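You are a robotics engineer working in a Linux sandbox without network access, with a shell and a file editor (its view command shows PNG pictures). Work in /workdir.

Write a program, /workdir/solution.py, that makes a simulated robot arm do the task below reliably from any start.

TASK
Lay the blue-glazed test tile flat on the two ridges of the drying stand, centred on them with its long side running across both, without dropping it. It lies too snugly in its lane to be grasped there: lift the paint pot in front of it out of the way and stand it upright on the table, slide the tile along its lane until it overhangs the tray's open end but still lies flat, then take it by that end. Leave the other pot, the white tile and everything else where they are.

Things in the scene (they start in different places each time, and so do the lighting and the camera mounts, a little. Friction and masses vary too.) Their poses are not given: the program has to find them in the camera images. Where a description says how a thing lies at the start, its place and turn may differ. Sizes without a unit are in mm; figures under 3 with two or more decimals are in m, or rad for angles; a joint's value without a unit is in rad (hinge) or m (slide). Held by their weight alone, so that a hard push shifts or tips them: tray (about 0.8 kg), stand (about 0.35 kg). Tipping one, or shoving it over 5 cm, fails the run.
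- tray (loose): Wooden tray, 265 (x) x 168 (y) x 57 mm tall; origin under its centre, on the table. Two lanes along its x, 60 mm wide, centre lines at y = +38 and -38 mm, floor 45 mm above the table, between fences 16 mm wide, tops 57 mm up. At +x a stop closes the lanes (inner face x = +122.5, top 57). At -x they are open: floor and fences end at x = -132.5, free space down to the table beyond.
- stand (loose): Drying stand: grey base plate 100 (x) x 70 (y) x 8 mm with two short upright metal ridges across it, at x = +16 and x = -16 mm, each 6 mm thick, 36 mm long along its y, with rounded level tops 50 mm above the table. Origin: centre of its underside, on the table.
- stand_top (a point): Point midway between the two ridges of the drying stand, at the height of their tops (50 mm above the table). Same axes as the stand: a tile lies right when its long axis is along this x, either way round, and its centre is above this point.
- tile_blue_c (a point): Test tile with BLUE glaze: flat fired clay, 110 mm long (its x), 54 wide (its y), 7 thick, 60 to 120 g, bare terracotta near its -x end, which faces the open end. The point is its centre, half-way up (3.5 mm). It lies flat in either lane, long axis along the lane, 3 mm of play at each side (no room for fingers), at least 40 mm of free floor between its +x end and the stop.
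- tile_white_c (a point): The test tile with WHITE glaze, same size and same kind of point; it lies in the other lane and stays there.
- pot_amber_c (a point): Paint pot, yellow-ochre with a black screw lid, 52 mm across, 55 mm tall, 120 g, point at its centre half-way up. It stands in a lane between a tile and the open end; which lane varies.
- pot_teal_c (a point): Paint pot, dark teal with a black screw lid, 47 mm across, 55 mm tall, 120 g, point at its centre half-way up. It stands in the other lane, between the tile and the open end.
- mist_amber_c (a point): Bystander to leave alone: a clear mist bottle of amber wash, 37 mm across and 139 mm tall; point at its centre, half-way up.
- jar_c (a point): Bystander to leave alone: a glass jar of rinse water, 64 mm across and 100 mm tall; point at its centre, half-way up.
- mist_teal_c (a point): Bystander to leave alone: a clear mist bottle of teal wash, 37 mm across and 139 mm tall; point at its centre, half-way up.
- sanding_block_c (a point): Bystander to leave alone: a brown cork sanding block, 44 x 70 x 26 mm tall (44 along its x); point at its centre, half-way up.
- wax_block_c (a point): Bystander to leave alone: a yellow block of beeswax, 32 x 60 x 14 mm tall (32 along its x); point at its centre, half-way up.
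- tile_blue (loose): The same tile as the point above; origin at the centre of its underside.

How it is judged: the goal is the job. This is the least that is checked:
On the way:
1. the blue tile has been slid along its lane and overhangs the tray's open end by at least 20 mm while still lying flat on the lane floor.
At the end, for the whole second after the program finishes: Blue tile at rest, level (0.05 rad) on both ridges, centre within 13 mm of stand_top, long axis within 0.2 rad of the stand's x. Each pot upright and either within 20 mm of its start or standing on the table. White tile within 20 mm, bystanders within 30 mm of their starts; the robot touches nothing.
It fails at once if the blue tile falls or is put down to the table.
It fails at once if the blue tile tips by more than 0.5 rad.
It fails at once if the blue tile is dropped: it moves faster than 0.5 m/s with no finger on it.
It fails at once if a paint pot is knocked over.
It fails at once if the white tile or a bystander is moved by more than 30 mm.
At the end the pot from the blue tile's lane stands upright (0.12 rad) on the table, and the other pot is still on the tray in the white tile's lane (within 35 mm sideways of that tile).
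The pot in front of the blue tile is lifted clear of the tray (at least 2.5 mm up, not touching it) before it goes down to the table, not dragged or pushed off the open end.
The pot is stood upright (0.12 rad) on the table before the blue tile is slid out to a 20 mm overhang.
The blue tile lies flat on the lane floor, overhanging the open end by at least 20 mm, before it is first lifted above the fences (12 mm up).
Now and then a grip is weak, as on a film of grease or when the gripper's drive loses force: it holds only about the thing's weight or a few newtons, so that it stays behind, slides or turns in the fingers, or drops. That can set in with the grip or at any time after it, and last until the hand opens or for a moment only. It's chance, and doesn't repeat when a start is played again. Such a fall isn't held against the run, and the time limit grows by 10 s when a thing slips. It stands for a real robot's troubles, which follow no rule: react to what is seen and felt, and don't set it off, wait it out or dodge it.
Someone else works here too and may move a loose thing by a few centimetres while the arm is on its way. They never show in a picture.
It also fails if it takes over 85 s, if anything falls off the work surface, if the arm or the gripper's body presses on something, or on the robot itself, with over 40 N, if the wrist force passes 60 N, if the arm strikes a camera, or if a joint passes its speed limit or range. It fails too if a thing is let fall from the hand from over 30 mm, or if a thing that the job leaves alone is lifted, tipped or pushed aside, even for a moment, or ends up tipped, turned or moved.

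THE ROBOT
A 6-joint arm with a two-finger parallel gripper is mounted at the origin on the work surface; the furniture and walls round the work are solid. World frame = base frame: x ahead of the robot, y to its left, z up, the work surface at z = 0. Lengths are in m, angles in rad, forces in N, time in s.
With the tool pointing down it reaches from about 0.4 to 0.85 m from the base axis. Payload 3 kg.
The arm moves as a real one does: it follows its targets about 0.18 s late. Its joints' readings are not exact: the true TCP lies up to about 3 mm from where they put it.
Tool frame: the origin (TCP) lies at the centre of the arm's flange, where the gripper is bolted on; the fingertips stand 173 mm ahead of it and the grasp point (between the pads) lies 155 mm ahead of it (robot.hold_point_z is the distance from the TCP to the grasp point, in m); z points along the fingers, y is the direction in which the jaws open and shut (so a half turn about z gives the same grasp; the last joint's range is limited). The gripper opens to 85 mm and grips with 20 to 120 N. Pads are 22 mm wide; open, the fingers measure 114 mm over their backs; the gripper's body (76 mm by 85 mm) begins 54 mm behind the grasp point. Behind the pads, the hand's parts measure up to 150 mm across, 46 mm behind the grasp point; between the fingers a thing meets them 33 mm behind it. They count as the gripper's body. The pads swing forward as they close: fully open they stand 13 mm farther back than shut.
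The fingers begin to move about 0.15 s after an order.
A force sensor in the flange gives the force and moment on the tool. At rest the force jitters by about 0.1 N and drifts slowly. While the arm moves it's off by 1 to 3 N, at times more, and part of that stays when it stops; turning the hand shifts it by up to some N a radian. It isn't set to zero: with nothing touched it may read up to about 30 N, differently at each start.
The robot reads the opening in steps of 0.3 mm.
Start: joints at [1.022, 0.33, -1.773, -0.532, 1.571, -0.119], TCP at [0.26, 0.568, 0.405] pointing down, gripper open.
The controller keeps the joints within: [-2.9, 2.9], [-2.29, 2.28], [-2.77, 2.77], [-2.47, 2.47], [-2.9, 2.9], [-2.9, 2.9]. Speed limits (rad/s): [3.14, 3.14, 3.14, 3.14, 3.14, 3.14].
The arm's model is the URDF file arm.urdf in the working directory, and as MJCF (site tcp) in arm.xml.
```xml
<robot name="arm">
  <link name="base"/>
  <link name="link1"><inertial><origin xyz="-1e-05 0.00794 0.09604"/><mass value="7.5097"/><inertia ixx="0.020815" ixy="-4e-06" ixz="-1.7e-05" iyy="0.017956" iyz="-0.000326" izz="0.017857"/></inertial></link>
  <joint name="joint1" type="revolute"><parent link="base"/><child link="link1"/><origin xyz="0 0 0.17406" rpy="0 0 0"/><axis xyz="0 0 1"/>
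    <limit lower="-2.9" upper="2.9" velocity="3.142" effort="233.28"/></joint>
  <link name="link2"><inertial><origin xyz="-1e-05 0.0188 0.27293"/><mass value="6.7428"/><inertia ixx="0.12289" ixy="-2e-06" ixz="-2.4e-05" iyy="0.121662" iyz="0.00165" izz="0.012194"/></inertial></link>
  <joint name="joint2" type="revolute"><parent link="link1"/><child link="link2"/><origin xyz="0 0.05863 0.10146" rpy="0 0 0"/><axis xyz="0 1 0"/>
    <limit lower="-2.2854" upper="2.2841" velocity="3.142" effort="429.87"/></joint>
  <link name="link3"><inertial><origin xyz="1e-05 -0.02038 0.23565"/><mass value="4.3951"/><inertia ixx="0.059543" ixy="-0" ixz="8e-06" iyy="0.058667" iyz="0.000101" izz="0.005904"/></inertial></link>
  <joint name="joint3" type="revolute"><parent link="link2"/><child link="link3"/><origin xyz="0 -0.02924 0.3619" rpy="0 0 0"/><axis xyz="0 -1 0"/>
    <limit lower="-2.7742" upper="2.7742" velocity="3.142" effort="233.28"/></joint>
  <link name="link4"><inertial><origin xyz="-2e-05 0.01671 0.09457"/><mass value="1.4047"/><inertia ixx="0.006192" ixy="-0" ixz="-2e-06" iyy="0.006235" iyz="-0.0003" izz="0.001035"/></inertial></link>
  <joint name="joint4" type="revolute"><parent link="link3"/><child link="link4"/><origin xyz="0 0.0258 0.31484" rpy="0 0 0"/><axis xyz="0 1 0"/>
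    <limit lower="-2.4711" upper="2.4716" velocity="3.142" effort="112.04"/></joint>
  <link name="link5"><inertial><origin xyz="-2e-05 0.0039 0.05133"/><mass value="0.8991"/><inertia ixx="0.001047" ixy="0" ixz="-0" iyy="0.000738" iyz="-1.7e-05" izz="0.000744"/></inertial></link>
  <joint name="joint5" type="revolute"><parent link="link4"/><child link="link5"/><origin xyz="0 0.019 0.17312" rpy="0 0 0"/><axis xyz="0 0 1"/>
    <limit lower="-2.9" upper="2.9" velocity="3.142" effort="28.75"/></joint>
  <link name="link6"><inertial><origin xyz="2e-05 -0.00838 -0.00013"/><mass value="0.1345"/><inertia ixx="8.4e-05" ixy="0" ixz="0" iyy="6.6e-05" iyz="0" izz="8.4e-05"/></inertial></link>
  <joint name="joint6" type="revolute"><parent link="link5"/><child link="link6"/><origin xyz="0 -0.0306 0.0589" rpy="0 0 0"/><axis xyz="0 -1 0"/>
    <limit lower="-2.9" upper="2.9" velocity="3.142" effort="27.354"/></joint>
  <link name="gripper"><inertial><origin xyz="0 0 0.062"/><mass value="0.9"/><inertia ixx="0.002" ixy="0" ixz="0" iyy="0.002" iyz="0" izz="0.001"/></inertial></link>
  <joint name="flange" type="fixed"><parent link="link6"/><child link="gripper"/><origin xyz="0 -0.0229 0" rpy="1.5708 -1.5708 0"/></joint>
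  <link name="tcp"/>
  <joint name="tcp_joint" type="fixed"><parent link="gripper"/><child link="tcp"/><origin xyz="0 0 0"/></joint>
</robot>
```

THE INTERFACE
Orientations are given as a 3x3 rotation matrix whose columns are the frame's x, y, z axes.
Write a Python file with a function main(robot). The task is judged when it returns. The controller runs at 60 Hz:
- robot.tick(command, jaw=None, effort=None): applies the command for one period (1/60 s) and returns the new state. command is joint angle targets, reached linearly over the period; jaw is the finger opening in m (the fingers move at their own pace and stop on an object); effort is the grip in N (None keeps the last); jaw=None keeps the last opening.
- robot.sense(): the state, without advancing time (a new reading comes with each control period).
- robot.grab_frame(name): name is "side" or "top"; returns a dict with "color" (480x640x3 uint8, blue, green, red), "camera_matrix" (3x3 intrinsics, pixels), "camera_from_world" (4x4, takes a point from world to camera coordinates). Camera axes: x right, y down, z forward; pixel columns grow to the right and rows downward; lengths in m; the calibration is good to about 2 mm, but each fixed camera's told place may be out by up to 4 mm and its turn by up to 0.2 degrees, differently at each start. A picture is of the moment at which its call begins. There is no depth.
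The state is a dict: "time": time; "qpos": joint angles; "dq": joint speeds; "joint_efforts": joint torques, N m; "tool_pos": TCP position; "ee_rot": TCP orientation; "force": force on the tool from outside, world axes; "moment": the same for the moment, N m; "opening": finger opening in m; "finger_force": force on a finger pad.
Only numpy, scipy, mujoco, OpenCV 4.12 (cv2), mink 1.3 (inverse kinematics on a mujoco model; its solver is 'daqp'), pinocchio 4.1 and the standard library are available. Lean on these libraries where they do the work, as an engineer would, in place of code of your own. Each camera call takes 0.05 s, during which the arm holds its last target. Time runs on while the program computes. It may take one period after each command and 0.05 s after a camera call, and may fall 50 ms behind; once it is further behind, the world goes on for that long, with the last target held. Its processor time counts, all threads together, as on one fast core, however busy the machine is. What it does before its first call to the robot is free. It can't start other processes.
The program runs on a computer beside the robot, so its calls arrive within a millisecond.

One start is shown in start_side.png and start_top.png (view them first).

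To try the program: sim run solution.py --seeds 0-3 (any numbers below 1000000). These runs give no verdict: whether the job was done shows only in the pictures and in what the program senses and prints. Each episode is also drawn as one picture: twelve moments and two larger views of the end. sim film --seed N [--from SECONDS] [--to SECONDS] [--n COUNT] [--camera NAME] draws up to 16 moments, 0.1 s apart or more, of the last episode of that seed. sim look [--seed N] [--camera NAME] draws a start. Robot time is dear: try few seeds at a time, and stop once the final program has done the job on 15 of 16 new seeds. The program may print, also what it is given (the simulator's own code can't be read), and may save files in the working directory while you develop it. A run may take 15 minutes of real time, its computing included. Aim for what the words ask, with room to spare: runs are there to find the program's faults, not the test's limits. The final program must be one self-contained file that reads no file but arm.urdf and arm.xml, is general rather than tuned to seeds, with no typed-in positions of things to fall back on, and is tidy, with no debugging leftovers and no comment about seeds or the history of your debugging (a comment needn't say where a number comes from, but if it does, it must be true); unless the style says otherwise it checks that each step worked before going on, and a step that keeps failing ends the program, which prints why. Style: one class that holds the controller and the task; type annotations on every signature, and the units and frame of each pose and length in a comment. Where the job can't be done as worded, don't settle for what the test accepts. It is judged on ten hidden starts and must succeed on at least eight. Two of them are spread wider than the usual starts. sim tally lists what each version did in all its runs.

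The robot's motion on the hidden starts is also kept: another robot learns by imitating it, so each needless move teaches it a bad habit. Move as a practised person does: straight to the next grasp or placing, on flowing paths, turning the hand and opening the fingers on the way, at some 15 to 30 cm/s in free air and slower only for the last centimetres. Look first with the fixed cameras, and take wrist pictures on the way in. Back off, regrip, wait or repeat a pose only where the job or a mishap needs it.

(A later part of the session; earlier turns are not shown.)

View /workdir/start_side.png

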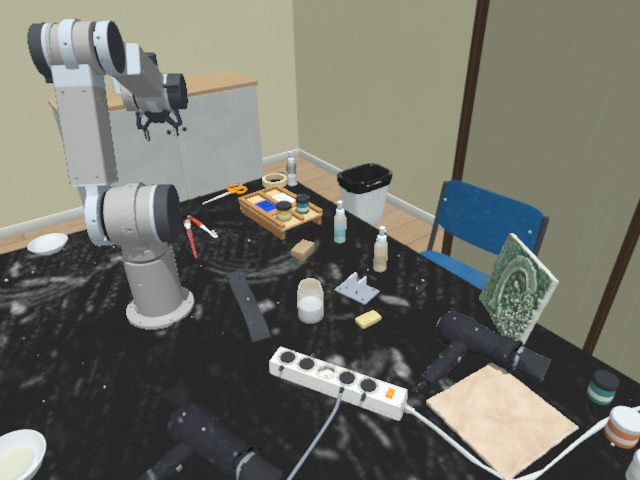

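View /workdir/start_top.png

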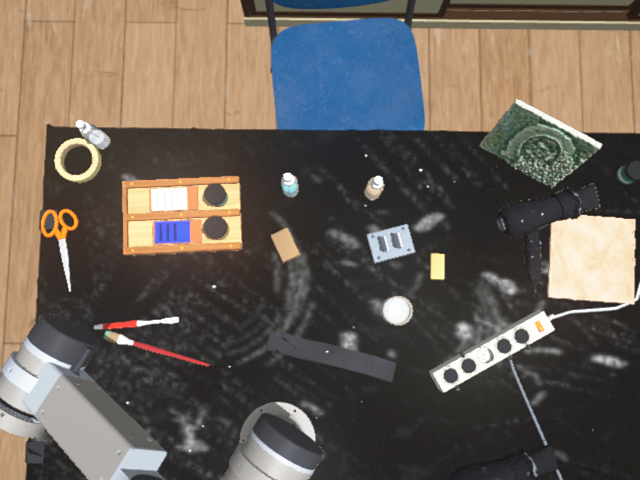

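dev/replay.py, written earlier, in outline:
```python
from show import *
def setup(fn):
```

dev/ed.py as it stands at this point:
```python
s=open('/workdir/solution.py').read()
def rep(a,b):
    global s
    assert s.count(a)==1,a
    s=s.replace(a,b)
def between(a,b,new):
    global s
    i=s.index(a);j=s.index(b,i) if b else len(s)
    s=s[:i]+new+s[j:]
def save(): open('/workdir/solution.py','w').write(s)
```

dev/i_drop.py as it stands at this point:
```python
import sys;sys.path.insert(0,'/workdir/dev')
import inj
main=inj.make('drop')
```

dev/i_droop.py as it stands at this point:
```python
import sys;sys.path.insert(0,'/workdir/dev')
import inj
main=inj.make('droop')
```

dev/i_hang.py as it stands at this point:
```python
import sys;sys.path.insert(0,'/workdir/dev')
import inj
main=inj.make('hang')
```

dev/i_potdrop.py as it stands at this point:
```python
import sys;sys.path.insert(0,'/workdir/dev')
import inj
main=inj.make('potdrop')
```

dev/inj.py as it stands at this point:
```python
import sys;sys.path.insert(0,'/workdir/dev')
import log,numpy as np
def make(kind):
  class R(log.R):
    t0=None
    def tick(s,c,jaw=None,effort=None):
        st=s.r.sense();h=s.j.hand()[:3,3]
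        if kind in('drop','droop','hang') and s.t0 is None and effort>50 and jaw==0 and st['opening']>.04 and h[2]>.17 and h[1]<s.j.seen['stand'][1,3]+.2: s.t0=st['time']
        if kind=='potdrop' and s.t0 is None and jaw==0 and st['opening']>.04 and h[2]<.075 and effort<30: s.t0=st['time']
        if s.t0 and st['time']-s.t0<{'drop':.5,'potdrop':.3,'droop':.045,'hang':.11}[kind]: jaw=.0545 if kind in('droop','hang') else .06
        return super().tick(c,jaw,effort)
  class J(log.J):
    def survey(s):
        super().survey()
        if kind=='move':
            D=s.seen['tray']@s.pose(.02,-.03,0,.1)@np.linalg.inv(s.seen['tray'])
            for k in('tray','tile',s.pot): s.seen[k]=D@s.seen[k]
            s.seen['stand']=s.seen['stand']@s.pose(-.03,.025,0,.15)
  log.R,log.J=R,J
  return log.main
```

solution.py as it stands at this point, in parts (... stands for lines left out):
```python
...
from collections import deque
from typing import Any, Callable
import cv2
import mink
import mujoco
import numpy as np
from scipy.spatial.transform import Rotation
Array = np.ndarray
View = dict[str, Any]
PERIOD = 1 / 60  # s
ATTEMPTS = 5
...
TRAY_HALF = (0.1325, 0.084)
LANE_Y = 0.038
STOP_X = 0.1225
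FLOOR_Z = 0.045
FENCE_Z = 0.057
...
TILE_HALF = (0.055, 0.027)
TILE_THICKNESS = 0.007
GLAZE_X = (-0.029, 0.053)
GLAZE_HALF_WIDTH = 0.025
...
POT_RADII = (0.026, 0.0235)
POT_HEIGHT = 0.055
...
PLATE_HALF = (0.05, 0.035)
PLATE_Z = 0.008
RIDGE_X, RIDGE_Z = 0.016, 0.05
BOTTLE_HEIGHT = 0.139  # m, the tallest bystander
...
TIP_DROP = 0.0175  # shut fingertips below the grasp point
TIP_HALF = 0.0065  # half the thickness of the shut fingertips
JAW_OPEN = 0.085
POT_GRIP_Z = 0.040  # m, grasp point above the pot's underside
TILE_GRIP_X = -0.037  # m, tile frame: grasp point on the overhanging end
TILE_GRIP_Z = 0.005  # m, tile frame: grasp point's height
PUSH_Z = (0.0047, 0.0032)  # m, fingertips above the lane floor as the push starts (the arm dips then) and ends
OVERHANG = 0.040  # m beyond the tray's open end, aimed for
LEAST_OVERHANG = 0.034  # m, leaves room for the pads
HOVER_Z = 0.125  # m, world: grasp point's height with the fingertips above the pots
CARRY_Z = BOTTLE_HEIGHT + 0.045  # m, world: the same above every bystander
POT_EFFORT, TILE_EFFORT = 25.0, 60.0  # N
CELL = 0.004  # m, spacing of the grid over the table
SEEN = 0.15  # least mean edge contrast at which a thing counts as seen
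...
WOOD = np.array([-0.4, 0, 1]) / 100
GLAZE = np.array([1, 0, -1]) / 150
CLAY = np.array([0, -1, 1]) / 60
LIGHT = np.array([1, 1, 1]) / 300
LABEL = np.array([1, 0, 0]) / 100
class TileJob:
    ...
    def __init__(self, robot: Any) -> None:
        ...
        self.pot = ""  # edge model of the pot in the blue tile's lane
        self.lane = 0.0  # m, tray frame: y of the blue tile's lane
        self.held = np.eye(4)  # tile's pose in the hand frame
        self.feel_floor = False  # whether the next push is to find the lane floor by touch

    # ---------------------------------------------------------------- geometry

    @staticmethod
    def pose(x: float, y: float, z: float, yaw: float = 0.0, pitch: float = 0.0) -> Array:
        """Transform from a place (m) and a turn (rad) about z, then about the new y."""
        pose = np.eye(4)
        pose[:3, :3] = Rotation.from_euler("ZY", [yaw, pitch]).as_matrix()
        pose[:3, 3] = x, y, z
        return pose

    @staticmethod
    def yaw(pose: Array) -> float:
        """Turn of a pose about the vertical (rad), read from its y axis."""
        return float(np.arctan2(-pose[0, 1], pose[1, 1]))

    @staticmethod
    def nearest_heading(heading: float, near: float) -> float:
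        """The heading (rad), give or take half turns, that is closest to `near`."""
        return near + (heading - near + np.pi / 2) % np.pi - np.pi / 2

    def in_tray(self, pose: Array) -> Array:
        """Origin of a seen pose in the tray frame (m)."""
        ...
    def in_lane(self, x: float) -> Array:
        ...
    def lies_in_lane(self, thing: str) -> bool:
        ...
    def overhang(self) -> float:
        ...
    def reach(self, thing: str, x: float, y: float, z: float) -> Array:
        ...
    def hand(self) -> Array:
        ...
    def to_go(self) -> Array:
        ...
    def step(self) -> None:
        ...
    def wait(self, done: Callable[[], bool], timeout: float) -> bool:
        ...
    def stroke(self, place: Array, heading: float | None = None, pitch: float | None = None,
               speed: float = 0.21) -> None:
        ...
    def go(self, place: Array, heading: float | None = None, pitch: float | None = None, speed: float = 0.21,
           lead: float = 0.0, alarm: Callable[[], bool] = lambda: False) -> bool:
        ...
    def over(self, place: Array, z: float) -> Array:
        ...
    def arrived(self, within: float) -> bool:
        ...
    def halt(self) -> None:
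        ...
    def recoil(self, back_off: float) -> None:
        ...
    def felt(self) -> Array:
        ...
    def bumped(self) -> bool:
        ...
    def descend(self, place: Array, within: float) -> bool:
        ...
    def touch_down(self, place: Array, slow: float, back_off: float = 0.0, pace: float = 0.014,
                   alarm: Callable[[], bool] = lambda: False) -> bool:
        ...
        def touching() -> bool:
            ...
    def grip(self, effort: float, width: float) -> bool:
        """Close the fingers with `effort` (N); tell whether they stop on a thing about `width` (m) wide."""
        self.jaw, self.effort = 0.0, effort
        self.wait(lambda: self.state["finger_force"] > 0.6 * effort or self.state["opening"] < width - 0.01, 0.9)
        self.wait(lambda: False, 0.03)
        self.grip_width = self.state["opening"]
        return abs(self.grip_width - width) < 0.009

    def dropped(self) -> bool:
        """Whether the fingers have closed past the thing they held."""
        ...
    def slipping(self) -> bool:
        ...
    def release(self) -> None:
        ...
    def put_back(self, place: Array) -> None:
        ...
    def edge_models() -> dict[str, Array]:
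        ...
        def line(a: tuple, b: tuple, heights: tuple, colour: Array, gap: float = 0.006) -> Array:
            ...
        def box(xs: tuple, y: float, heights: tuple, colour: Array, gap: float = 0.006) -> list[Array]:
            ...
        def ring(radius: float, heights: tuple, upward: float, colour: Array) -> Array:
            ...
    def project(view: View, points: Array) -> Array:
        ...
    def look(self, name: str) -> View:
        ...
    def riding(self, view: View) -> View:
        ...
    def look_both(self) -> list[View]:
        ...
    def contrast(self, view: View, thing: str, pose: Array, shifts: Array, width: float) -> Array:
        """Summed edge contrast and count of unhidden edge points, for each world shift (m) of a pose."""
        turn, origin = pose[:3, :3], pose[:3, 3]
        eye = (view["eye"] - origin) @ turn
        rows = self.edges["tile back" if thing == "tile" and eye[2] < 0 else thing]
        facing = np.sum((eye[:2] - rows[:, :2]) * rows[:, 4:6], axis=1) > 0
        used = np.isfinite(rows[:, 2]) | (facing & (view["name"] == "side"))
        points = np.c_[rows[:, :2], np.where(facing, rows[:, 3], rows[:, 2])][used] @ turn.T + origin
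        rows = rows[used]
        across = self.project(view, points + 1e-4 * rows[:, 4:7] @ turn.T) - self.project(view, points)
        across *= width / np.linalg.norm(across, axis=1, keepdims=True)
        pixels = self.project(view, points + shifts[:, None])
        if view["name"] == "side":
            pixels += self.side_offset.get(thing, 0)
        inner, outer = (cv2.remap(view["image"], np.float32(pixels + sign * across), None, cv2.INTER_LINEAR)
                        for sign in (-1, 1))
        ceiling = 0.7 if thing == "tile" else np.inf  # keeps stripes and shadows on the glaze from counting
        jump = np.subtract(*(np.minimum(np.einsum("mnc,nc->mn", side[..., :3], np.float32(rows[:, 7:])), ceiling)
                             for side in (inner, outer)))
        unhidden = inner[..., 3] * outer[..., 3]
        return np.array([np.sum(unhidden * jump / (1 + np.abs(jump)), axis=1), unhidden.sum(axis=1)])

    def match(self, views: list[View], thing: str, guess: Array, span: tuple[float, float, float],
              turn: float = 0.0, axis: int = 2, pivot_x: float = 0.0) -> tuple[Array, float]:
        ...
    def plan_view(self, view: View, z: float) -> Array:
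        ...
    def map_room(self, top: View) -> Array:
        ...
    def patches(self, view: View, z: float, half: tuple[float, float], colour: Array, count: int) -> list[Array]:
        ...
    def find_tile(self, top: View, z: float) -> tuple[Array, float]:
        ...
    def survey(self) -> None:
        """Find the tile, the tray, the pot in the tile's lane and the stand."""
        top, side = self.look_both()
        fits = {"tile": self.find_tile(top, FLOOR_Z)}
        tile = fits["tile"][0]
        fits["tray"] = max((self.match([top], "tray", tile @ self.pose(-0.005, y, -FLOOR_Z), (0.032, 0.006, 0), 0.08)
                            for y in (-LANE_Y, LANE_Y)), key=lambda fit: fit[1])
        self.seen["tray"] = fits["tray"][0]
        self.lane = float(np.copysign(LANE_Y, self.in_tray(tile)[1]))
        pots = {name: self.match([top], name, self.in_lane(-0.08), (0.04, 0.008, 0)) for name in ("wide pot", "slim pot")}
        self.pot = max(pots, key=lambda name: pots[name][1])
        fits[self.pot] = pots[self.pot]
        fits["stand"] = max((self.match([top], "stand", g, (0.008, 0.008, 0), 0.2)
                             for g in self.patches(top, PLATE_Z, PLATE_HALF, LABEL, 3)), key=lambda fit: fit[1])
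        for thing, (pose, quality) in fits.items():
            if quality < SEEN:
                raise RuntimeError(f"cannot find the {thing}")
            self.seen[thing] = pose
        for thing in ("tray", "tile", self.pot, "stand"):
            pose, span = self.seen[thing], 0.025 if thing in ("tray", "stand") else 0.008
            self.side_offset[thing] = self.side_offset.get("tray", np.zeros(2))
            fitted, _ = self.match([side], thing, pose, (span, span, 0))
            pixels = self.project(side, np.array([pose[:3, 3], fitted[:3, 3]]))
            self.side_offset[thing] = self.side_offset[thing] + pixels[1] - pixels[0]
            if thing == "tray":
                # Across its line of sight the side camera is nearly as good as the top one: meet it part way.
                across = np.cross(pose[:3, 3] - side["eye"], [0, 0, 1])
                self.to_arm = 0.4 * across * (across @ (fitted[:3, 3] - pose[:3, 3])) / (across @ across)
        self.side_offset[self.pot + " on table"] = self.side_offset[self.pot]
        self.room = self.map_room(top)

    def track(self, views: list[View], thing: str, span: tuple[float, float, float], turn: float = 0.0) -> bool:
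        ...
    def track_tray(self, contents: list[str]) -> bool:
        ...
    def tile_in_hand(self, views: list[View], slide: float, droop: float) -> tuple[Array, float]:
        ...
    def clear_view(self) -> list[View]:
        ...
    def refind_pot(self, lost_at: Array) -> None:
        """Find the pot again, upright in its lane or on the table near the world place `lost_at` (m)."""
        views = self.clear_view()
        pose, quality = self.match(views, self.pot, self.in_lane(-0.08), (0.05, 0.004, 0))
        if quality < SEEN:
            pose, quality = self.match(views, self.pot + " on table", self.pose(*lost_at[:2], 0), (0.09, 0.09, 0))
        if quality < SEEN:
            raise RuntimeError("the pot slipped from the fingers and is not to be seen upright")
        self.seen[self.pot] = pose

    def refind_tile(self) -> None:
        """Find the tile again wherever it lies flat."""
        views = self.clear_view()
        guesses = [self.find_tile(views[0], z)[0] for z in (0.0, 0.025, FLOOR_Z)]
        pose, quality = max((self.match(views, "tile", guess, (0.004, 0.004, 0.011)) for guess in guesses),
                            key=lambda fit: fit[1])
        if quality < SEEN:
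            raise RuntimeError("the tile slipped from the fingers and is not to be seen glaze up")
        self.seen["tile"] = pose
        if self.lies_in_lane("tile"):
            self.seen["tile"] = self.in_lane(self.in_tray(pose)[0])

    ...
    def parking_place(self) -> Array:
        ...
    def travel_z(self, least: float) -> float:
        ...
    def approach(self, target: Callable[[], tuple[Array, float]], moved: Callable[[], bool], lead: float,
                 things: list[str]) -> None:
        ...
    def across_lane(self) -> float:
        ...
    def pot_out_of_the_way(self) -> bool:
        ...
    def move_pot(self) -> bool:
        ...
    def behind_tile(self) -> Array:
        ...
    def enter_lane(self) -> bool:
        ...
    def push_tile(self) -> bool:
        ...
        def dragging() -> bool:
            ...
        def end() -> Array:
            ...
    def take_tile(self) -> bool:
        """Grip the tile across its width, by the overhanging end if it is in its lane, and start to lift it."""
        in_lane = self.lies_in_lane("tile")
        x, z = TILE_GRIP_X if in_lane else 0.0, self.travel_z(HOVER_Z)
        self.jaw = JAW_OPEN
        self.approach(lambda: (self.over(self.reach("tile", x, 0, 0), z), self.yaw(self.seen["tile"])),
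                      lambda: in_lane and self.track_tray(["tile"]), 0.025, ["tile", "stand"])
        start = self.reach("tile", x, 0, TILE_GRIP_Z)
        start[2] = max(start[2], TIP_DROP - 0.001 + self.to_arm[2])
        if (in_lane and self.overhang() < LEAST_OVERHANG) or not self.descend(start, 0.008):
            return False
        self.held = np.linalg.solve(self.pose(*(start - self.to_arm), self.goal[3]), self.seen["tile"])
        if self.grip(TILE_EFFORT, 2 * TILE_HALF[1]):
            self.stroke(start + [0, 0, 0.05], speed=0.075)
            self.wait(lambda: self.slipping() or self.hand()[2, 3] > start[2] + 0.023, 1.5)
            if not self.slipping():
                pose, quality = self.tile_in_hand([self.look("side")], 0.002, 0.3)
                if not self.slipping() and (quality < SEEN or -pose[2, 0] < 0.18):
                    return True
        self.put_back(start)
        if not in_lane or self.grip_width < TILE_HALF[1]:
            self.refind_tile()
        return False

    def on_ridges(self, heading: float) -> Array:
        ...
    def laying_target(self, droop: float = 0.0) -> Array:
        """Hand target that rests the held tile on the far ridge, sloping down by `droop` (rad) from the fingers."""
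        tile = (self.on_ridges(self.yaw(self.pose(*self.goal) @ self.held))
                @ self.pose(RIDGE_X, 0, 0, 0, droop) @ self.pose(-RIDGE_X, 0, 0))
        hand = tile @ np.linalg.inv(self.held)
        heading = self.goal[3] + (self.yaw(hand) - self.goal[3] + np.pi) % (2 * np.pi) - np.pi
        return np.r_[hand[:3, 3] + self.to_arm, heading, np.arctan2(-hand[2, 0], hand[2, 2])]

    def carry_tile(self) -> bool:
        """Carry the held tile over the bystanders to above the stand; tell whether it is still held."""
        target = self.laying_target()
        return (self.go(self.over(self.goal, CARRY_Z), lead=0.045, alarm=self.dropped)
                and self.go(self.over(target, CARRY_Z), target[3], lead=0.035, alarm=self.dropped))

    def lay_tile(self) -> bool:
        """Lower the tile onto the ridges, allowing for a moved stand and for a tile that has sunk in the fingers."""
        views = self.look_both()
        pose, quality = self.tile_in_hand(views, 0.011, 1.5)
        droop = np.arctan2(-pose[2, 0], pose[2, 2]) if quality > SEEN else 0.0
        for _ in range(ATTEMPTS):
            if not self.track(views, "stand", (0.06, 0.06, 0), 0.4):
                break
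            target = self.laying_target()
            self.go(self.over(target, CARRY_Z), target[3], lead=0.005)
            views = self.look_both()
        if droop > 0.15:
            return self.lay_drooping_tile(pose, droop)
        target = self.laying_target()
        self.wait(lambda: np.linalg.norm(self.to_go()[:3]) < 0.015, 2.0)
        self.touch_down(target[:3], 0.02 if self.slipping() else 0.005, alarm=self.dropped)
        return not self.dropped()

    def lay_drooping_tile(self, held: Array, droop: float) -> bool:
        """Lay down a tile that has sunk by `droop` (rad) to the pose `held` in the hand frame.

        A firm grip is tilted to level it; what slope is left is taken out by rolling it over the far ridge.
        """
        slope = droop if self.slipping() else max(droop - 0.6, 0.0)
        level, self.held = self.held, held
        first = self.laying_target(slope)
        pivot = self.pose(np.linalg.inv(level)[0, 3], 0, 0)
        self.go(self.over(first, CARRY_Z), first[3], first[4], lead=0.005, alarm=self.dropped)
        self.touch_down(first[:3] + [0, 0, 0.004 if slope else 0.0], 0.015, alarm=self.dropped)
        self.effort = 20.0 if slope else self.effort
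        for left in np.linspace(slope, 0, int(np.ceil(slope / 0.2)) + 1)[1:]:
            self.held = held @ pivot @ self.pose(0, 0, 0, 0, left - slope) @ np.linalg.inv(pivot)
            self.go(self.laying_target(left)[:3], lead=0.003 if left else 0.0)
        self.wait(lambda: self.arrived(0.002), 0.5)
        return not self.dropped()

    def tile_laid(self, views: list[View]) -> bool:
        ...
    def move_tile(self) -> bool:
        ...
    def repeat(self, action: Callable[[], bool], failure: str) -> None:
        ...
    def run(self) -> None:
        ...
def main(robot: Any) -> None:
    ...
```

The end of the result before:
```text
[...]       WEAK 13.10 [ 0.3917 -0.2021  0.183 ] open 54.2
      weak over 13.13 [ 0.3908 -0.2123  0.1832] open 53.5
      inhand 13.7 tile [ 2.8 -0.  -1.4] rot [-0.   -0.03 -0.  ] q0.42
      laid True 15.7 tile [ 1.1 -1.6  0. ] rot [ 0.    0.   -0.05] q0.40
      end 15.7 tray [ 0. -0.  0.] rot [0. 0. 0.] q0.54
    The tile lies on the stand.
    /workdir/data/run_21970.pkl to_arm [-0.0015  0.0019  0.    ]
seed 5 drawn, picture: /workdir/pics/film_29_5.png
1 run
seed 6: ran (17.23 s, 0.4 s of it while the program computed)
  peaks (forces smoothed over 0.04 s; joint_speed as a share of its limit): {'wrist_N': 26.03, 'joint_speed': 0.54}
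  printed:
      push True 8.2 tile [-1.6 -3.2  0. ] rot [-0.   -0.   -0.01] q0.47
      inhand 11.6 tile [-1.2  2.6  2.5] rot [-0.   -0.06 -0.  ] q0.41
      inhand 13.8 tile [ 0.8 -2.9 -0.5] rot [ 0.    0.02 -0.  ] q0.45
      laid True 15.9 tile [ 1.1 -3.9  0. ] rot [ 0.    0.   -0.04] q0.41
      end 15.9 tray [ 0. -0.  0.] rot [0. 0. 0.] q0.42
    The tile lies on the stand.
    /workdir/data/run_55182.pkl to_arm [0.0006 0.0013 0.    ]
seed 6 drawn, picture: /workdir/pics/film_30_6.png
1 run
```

```bash
cd /workdir; dev/s "frames(84117,range(10,26),sc=2.5,mask=False);plot(84117,12,31)"
```

View /workdir/pics/z.png

View /workdir/pics/z2.png

View /workdir/pics/film_28_4.png

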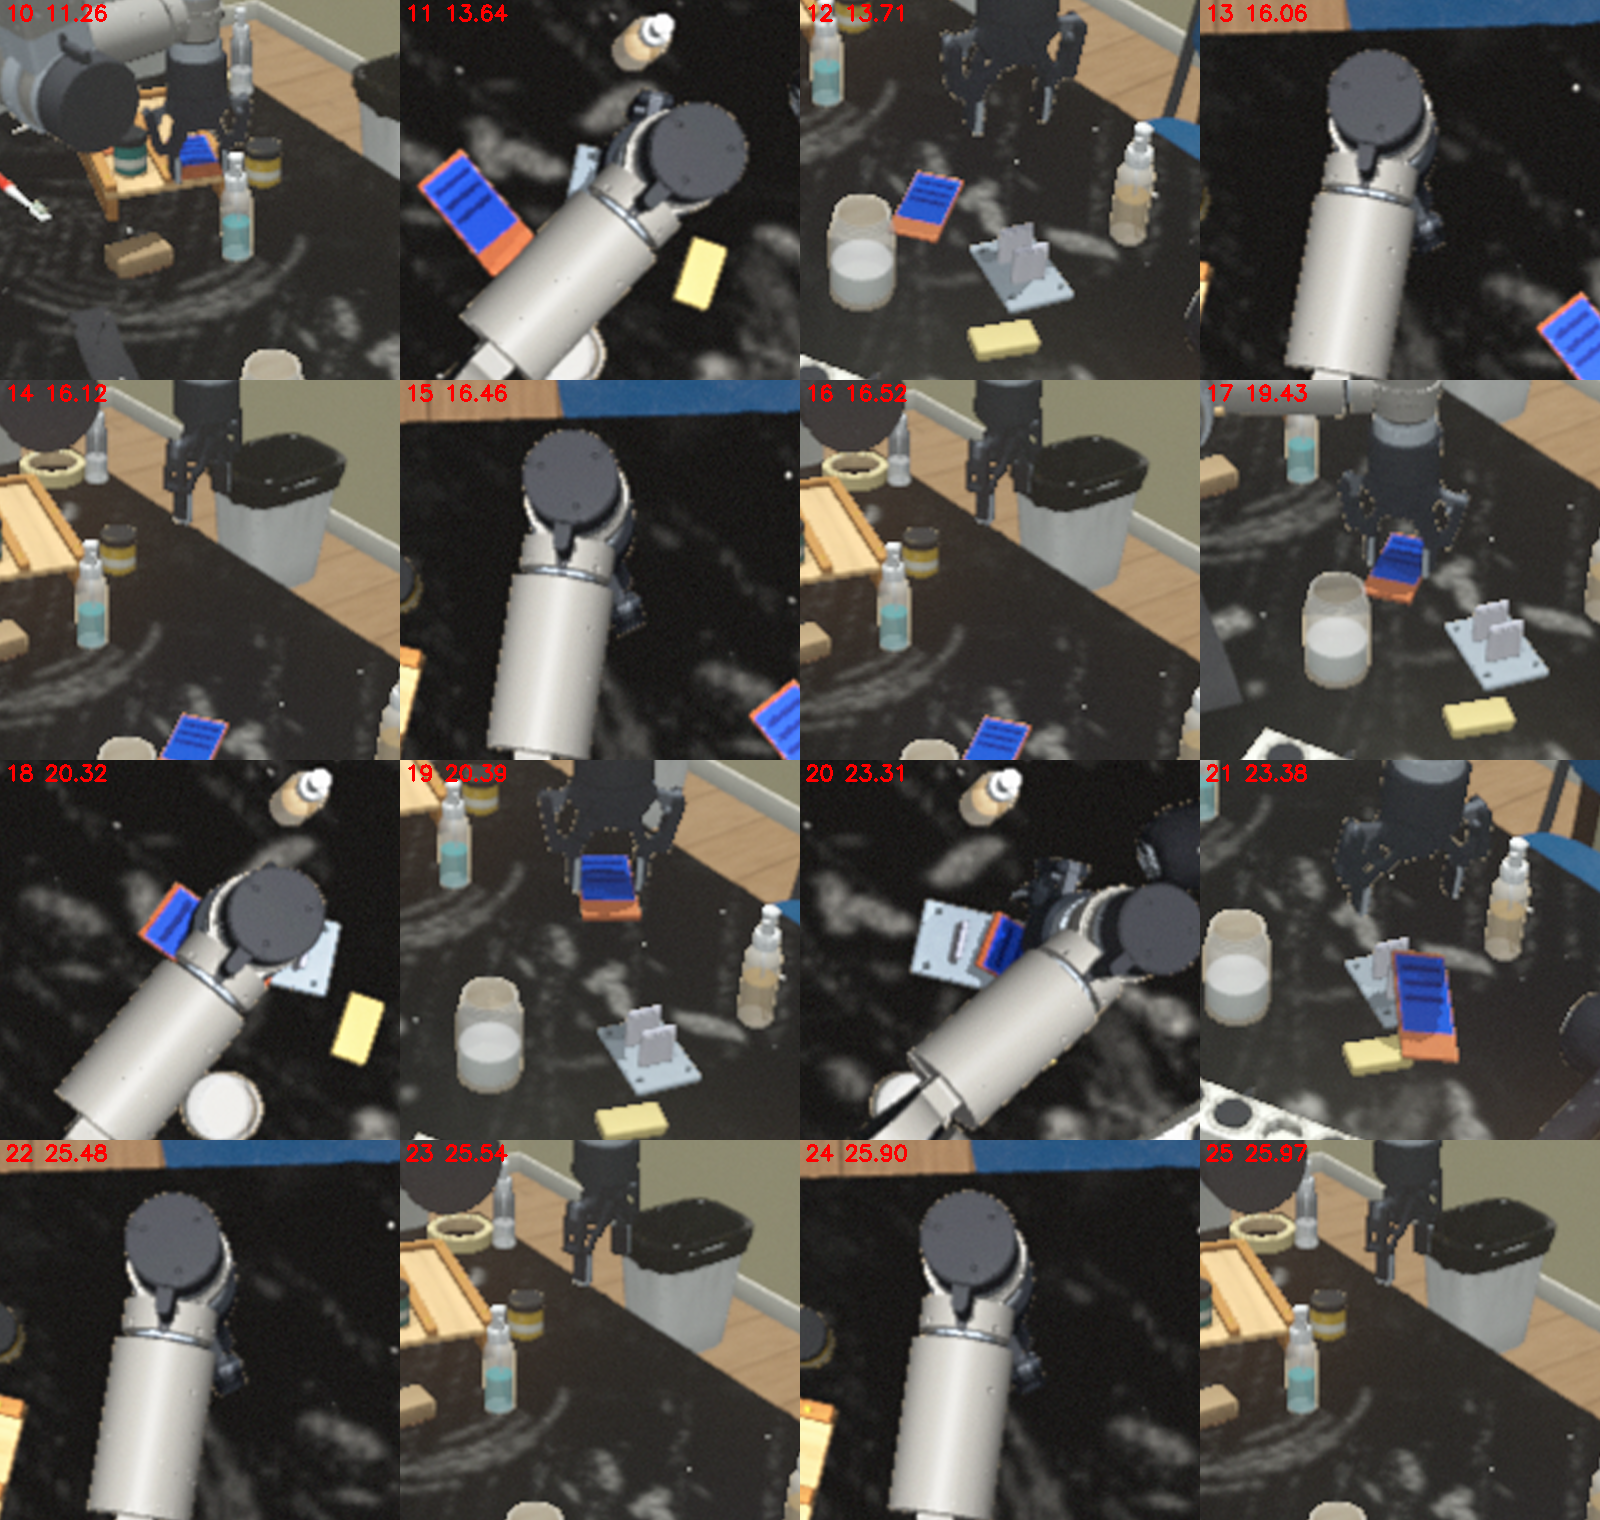

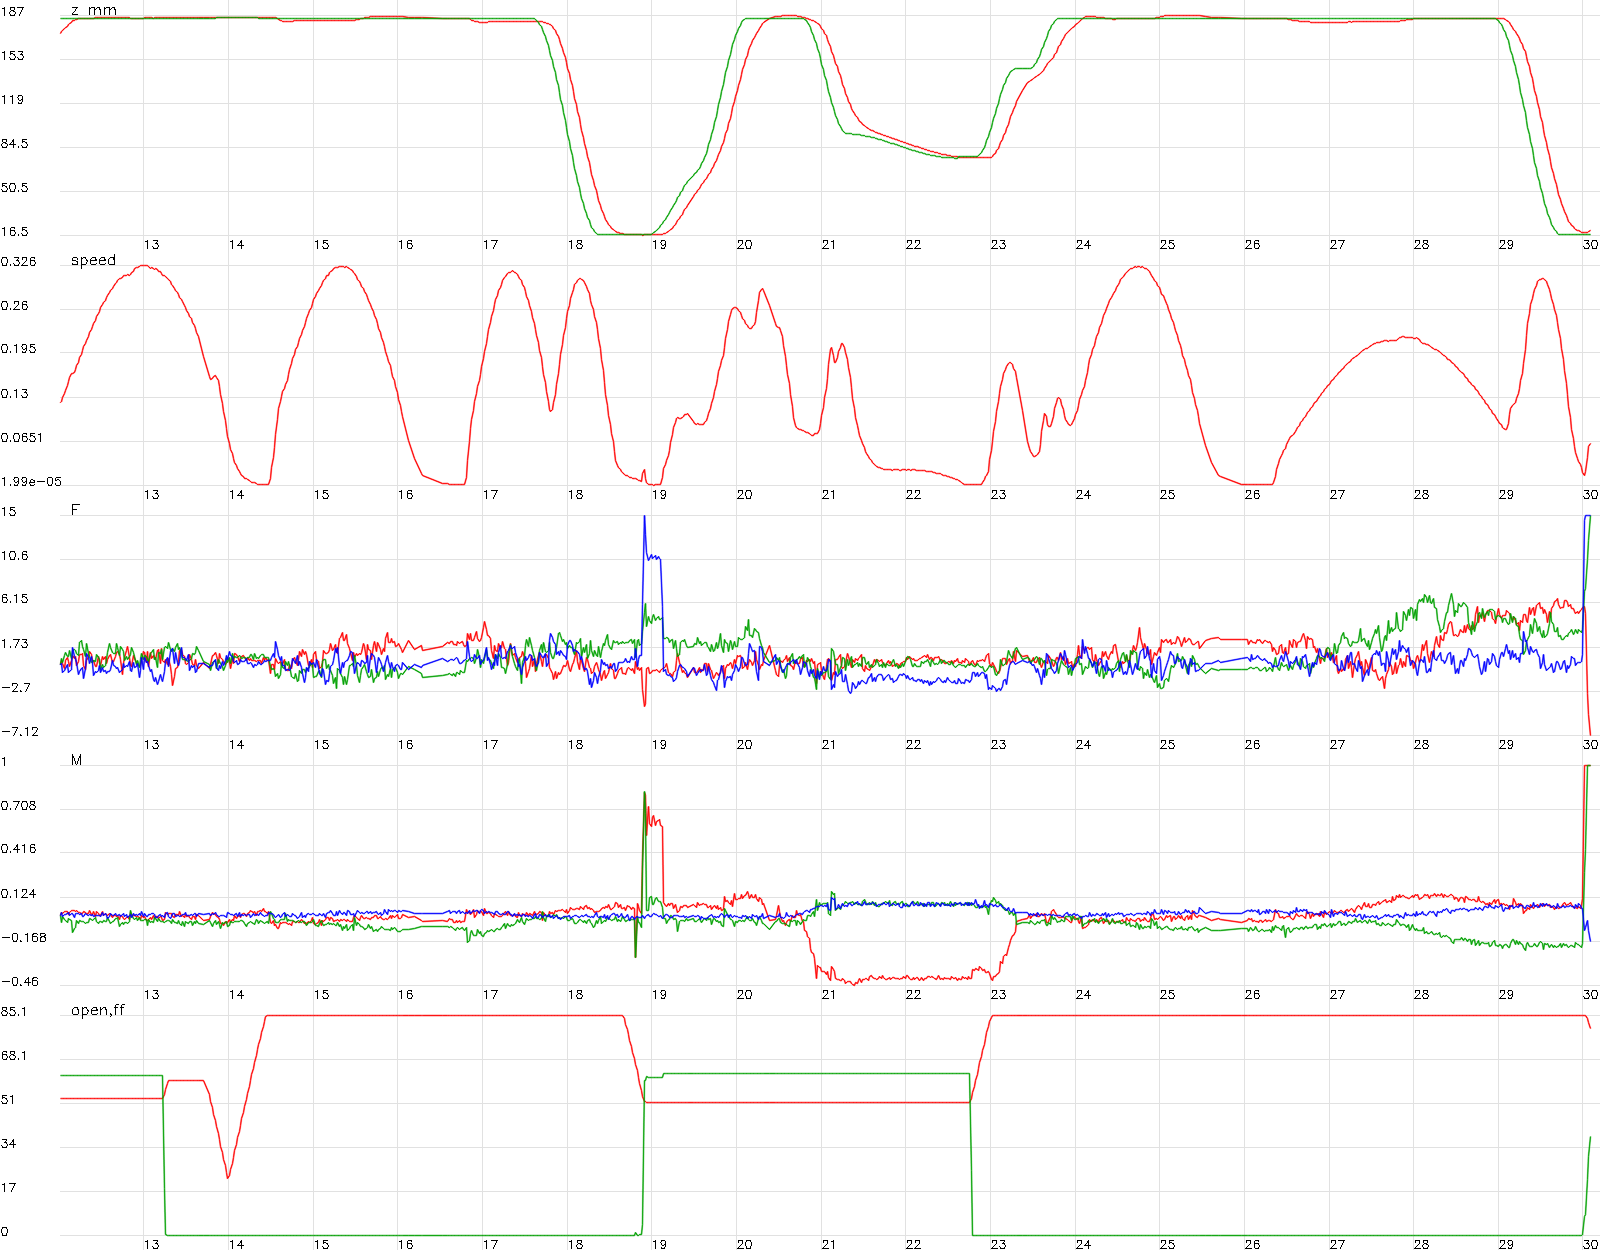

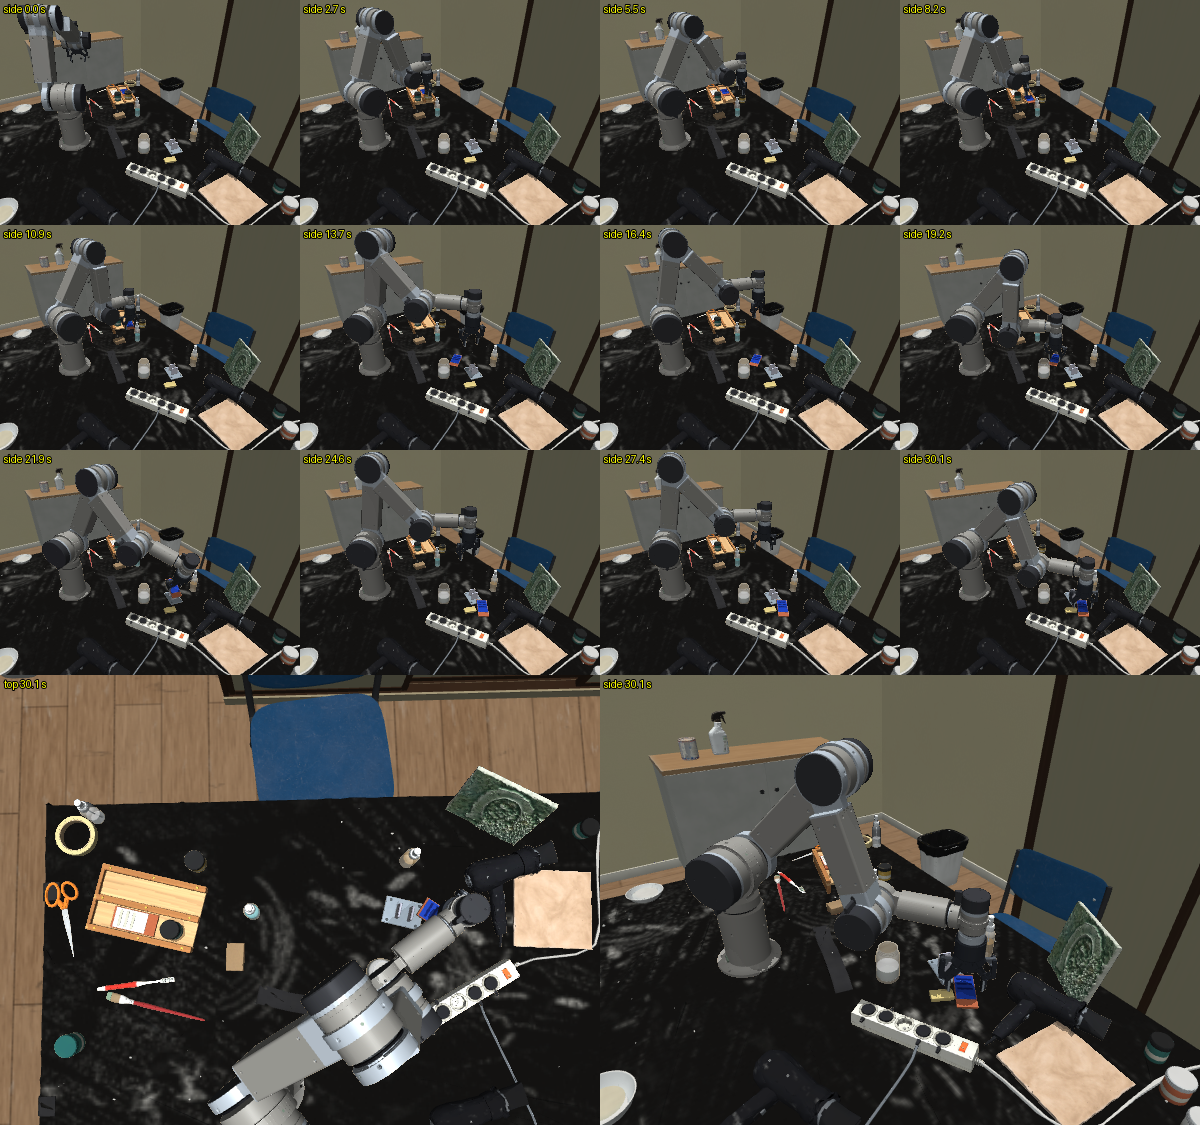

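```bash
cd /workdir; dev/s "
from replay import *
np.set_printoptions(precision=4)
d,j,view=setup(84117);j.to_arm=d['to_arm']
for m in d['M']:
  if 15<m[0]<21 and m[2]=='tile': print('%.1f'%m[0],m[1],m[3][:3,3],m[4][:3,3],'%.2f'%j.yaw(m[4]),m[5])
g=[m for m in d['M'] if 19<m[0]<20][0][3]
j.held=j.pose(*g[:3,3],j.yaw(g));print(j.held)
vs=[view(18),view(19)];ims=[]
for v in vs:
  r=j.riding(v);im=cv2.resize(v['color'],None,fx=7,fy=7,interpolation=cv2.INTER_CUBIC)
  m=cv2.resize(v['image'][...,3],None,fx=7,fy=7)>.5;cv2.drawContours(im,cv2.findContours(np.uint8(m),cv2.RETR_LIST,1)[0],-1,(0,255,0),1)
  for a,c in(((.011,0),(0,255,255)),((.011,1.5),(255,255,255))):
    P,q=j.tile_in_hand(vs,*a);print(P[:3,3],-P[2,0],q,j.contrast(r,'tile',P,np.zeros((1,3)),1).T);E=j.edges['tile']
    for u in j.project(r,E[:,:3]@P[:3,:3].T+P[:3,3])+j.side_offset['tile']*(v['name']=='side'): cv2.circle(im,np.int32(u*7+3),2,c,-1)
  ims.append(cv2.getRectSubPix(im,(600,600),tuple(map(float,j.project(r,np.zeros(3))*7))))
cv2.imwrite('pics/z.png',np.hstack(ims))
"
```

View /workdir/pics/z.png

```text
16.3 ['top'] [ 0.3976 -0.21    0.    ] [ 0.3986 -0.2094  0.    ] 0.64 0.46946218609809875
16.3 ['top'] [ 0.4184 -0.198   0.    ] [ 0.4178 -0.195   0.    ] -2.49 0.427176296710968
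16.3 ['top'] [ 0.3936 -0.206   0.025 ] [ 0.3969 -0.2075  0.025 ] 0.65 0.4541536867618561
16.3 ['top'] [ 0.4144 -0.194   0.025 ] [ 0.4158 -0.1932  0.025 ] -2.49 0.40901318192481995
16.3 ['top'] [ 0.3955 -0.2085  0.045 ] [ 0.3955 -0.2055  0.045 ] 0.65 0.4150502383708954
16.3 ['top'] [ 0.4125 -0.1915  0.045 ] [ 0.414  -0.1915  0.045 ] -2.49 0.3810879588127136
16.3 ['top', 'side'] [ 0.3986 -0.2094  0.    ] [ 0.3996 -0.21   -0.001 ] 0.64 0.41254138946533203
16.3 ['top', 'side'] [ 0.3969 -0.2075  0.025 ] [ 0.3975 -0.2083  0.0142] 0.65 0.2355920970439911
16.3 ['top', 'side'] [ 0.3955 -0.2055  0.045 ] [ 0.3955 -0.2055  0.0452] 0.65 0.20746642351150513
16.6 ['top', 'side'] [ 0.4152 -0.3467  0.05  ] [ 0.3972 -0.3517  0.05  ] 1.30 0.03234647586941719
19.5 ['side'] [ 0.      0.     -0.0175] [ 0.0023  0.0034 -0.02  ] -0.00 0.39330145716667175
20.5 ['top', 'side'] [ 0.      0.     -0.0175] [ 0.0018 -0.0011 -0.035 ] -0.00 0.3059062063694
[[ 1.      0.      0.      0.    ]
 [-0.      1.     -0.      0.    ]
 [-0.      0.      1.     -0.0175]
 [ 0.      0.      0.      1.    ]]
[ 0.      0.0045 -0.0175] 0.00844720064413682 0.4191197156906128 [[ 8.4568 17.2271]]
[ 0.0018 -0.0011 -0.035 ] 0.4734487413922643 0.3059062063694 [[ 9.1425 17.9726]]
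[ 0.      0.0045 -0.0175] 0.00844720064413682 0.4191197156906128 [[14.8462 38.3837]]
[ 0.0018 -0.0011 -0.035 ] 0.4734487413922643 0.3059062063694 [[17.9748 70.6611]]
```

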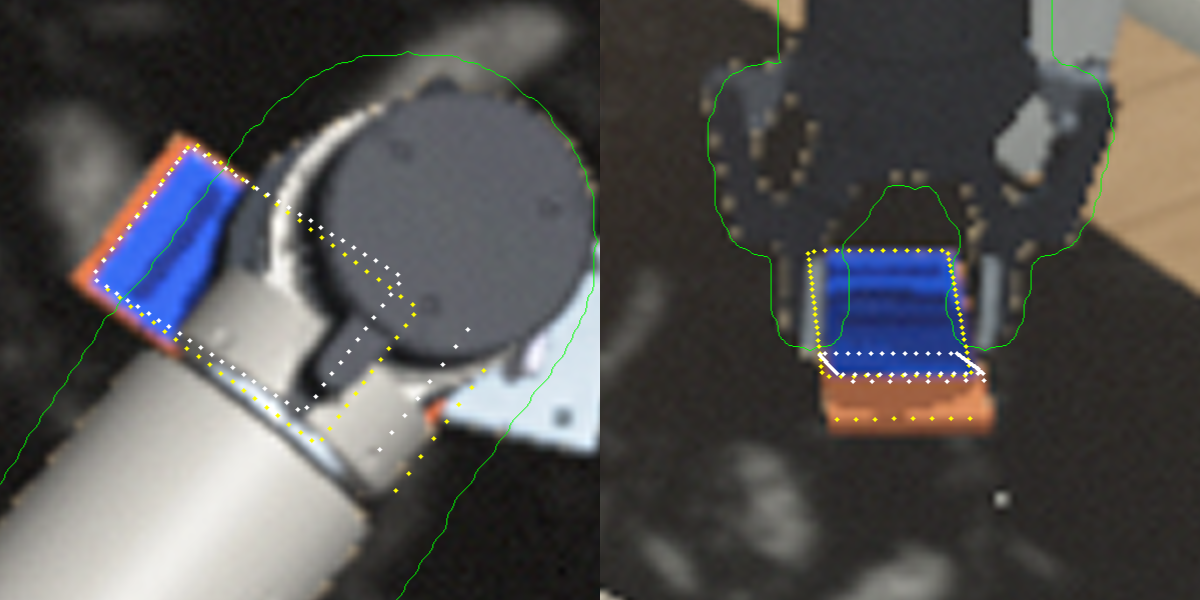

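```bash
cd /workdir; cat > dev/edit7.py <<'E'
from ed import *
rep('''rows = self.edges["tile back" if thing == "tile" and eye[2] < 0 else thing]''','''glaze_hidden = thing == "tile" and eye[2] < 0.12 * np.linalg.norm(eye)
        rows = self.edges["tile back" if glaze_hidden else thing]''')
rep('''    @staticmethod
    def nearest_heading''','''    @staticmethod
    def pitch(pose: Array) -> float:
        """Turn of a pose about its level y axis (rad); positive where its x axis slopes down."""
        return float(np.arctan2(-pose[2, 0], pose[2, 2]))

    @staticmethod
    def nearest_heading''')
rep('''        self.wait(lambda: self.state["finger_force"] > 0.6 * effort or self.state["opening"] < width - 0.01, 0.9)
        self.wait(lambda: False, 0.03)
        self.grip_width = self.state["opening"]
''','''        self.wait(lambda: self.state["finger_force"] > 0.6 * effort or self.state["opening"] < width - 0.01
                  or self.felt()[2] > 20, 0.9)
        if self.felt()[2] > 20:  # the pads swing down as they close
            self.recoil(0.004)
        self.step()
        self.grip_width = self.state["opening"]
''')
between('        guesses = [self.find_tile(views[0], z)','        if quality < SEEN:\n            raise RuntimeError("the tile','''        guesses = [self.find_tile(views[0], z)[0] for z in (0.0, 0.025, FLOOR_Z)]
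        flat = max((self.match(views, "tile", guess, (0.004, 0.004, 0.011)) for guess in guesses), key=lambda fit: fit[1])
        leaning = max((self.match(views, "tile", guess, (0.011, 0.006, 0.011), 0.55, axis=1) for guess in guesses),
                      key=lambda fit: fit[1])
        pose, quality = leaning if leaning[1] > 1.15 * flat[1] else flat
''')
rep('"""Find the tile again wherever it lies flat."""','"""Find the tile again wherever it lies, flat or propped up at one end."""')
rep('(quality < SEEN or -pose[2, 0] < 0.18)','(quality < SEEN or self.pitch(pose) - self.pitch(self.held) < 0.18)')
rep('np.arctan2(-hand[2, 0], hand[2, 2])]','self.pitch(hand)]')
rep('''and self.go(self.over(target, CARRY_Z), target[3], lead=0.035''','''and self.go(self.over(target, CARRY_Z), *target[3:], lead=0.035''')
rep('''        droop = np.arctan2(-pose[2, 0], pose[2, 2]) if quality > SEEN else 0.0
''','''        sunk = (self.pitch(pose) - self.pitch(self.held) > 0.15
                and quality > max(SEEN, 1.15 * self.tile_in_hand(views, 0.011, 0.0)[1]))
''')
rep('''        if droop > 0.15:
            return self.lay_drooping_tile(pose, droop)''','''        if sunk:
            return self.lay_sunk_tile(pose)''')
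between('    def lay_drooping_tile','        self.go(self.over(first','''    def lay_sunk_tile(self, held: Array) -> bool:
        """Lay down a tile that has sunk about the pads to the pose `held` in the hand frame.

        A firm grip is tilted to level it; what slope is left is taken out by rolling it over the far ridge.
        """
        slope = max(self.pitch(held) - (0.0 if self.slipping() else 0.6), 0.0)
        pivot = self.pose(np.linalg.inv(self.held)[0, 3], 0, 0)
        self.held = held
        first = self.laying_target(slope)
''')
save()
E
python dev/edit7.py
python - <<'E'
s=open('/workdir/dev/inj.py').read()
s=s.replace("h[2]<.075 and effort<30","abs(s.j.in_tray(s.j.hand())[1])>.115 and effort<30").replace("'droop':.045,'hang':.11","'droop':.075,'hang':.125").replace("'potdrop':.3","'potdrop':.25")
open('/workdir/dev/inj.py','w').write(s)
E
sim run dev/i_drop.py --seeds 4;sim run dev/i_droop.py --seeds 5; sim run dev/i_hang.py --seeds 10; sim run dev/i_potdrop.py --seeds 6
```

```text
seed 4: ran (24.12 s, 0.67 s of it while the program computed)
  peaks (forces smoothed over 0.04 s; joint_speed as a share of its limit): {'wrist_N': 14.73, 'joint_speed': 0.7}
  printed:
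      push True 7.9 tile [-1.6 -3.2 -0. ] rot [ 0.   -0.   -0.01] q0.46
      inhand 11.3 tile [-0.2 -0.  -1.4] rot [-0.    0.03 -0.  ] q0.40
      inhand 13.8 tile [-26.5  -5.  -12.2] rot [ 0.    1.26 -0.  ] q0.03
      inhand 13.8 tile [-16.6  -2.9  20.8] rot [-0.   -0.12 -0.  ] q0.00
      laid False 16.8 tile [-9.5 16.1  0. ] rot [ 0.  0. -0.] q0.03
    16.8 s: the tile was not laid on the stand
      inhand 19.7 tile [ 2.3  3.2 -2.5] rot [ 0.    0.02 -0.  ] q0.40
      inhand 20.7 tile [ 0.7  5.  -0.7] rot [ 0.    0.02 -0.  ] q0.43
      laid True 22.7 tile [1.6 1.1 0. ] rot [0.   0.   0.02] q0.39
      end 22.7 tray [0.  0.5 0. ] rot [0. 0. 0.] q0.38
    The tile lies on the stand.
    /workdir/data/run_84117.pkl to_arm [0.0002 0.0016 0.    ]
seed 4 drawn, picture: /workdir/pics/film_31_4.png
1 run
seed 5: ran (17.06 s, 0.42 s of it while the program computed)
  peaks (forces smoothed over 0.04 s; joint_speed as a share of its limit): {'wrist_N': 24.79, 'joint_speed': 0.54}
  printed:
      push True 7.8 tile [-1.1 -4.2  0. ] rot [-0.    0.   -0.01] q0.47
      inhand 11.2 tile [-0.3  1.1 -0.6] rot [ 0.   -0.03  0.  ] q0.42
      WEAK 13.11 [ 0.3917 -0.2021  0.183 ] open 54.2
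      weak over 13.18 [ 0.3899 -0.2224  0.1834] open 53.5
      inhand 13.7 tile [ 2.8 -0.  -1.4] rot [-0.   -0.03 -0.  ] q0.42
      laid True 15.7 tile [ 1.1 -1.6  0. ] rot [ 0.    0.   -0.05] q0.40
      end 15.7 tray [ 0. -0.  0.] rot [0. 0. 0.] q0.54
    The tile lies on the stand.
    /workdir/data/run_21970.pkl to_arm [-0.0015  0.0019  0.    ]
seed 5 drawn, picture: /workdir/pics/film_32_5.png
1 run
seed 10: ran (24.36 s, 0.73 s of it while the program computed)
  peaks (forces smoothed over 0.04 s; joint_speed as a share of its limit): {'wrist_N': 63.72, 'joint_speed': 0.54}
  printed:
      WEAK 4.39 [ 0.5304 -0.0079  0.0981] open 45.2
      weak over 4.56 [ 0.5269 -0.0074  0.1202] open 38.3
    7.1 s: the pot was not moved to the table
      push True 14.6 tile [ 2.1 -2.7  0. ] rot [ 0.  0. -0.] q0.44
      inhand 18.1 tile [2.1 1.3 0.4] rot [ 0.   -0.08 -0.  ] q0.33
      WEAK 19.09 [ 0.5317 -0.1822  0.1836] open 53.5
      weak over 19.29 [ 0.5408 -0.245   0.1841] open 43.7
      laid False 22.4 tile [-17.1  15.5   0. ] rot [0.   0.   0.05] q0.03
    22.4 s: the tile was not laid on the stand
    24.3 s: the tile was not laid on the stand
    24.3 s: the tile was not laid on the stand
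    24.3 s: the tile was not laid on the stand
    24.3 s: the tile was not laid on the stand
    Stopped: the tile was not laid on the stand in 5 tries.
    /workdir/data/run_74298.pkl to_arm [-0.0015 -0.0012 -0.    ]
seed 10 drawn, picture: /workdir/pics/film_33_10.png
1 run
seed 6: ran (20.23 s, 0.47 s of it while the program computed)
  peaks (forces smoothed over 0.04 s; joint_speed as a share of its limit): {'wrist_N': 11.47, 'joint_speed': 0.59}
  printed:
      push True 11.2 tile [-2.1 -3.7  0. ] rot [ 0.   -0.   -0.01] q0.47
      inhand 14.6 tile [0.8 2.2 2.6] rot [-0.   -0.09  0.  ] q0.41
      inhand 16.8 tile [ 1.1 -3.4 -0.4] rot [ 0.    0.02 -0.  ] q0.45
      laid True 18.8 tile [ 1.6 -4.4  0. ] rot [ 0.    0.   -0.03] q0.41
      end 18.9 tray [ 0. -0.  0.] rot [0. 0. 0.] q0.42
    The tile lies on the stand.
    /workdir/data/run_55182.pkl to_arm [0.0006 0.0018 0.    ]
seed 6 drawn, picture: /workdir/pics/film_34_6.png
1 run
```

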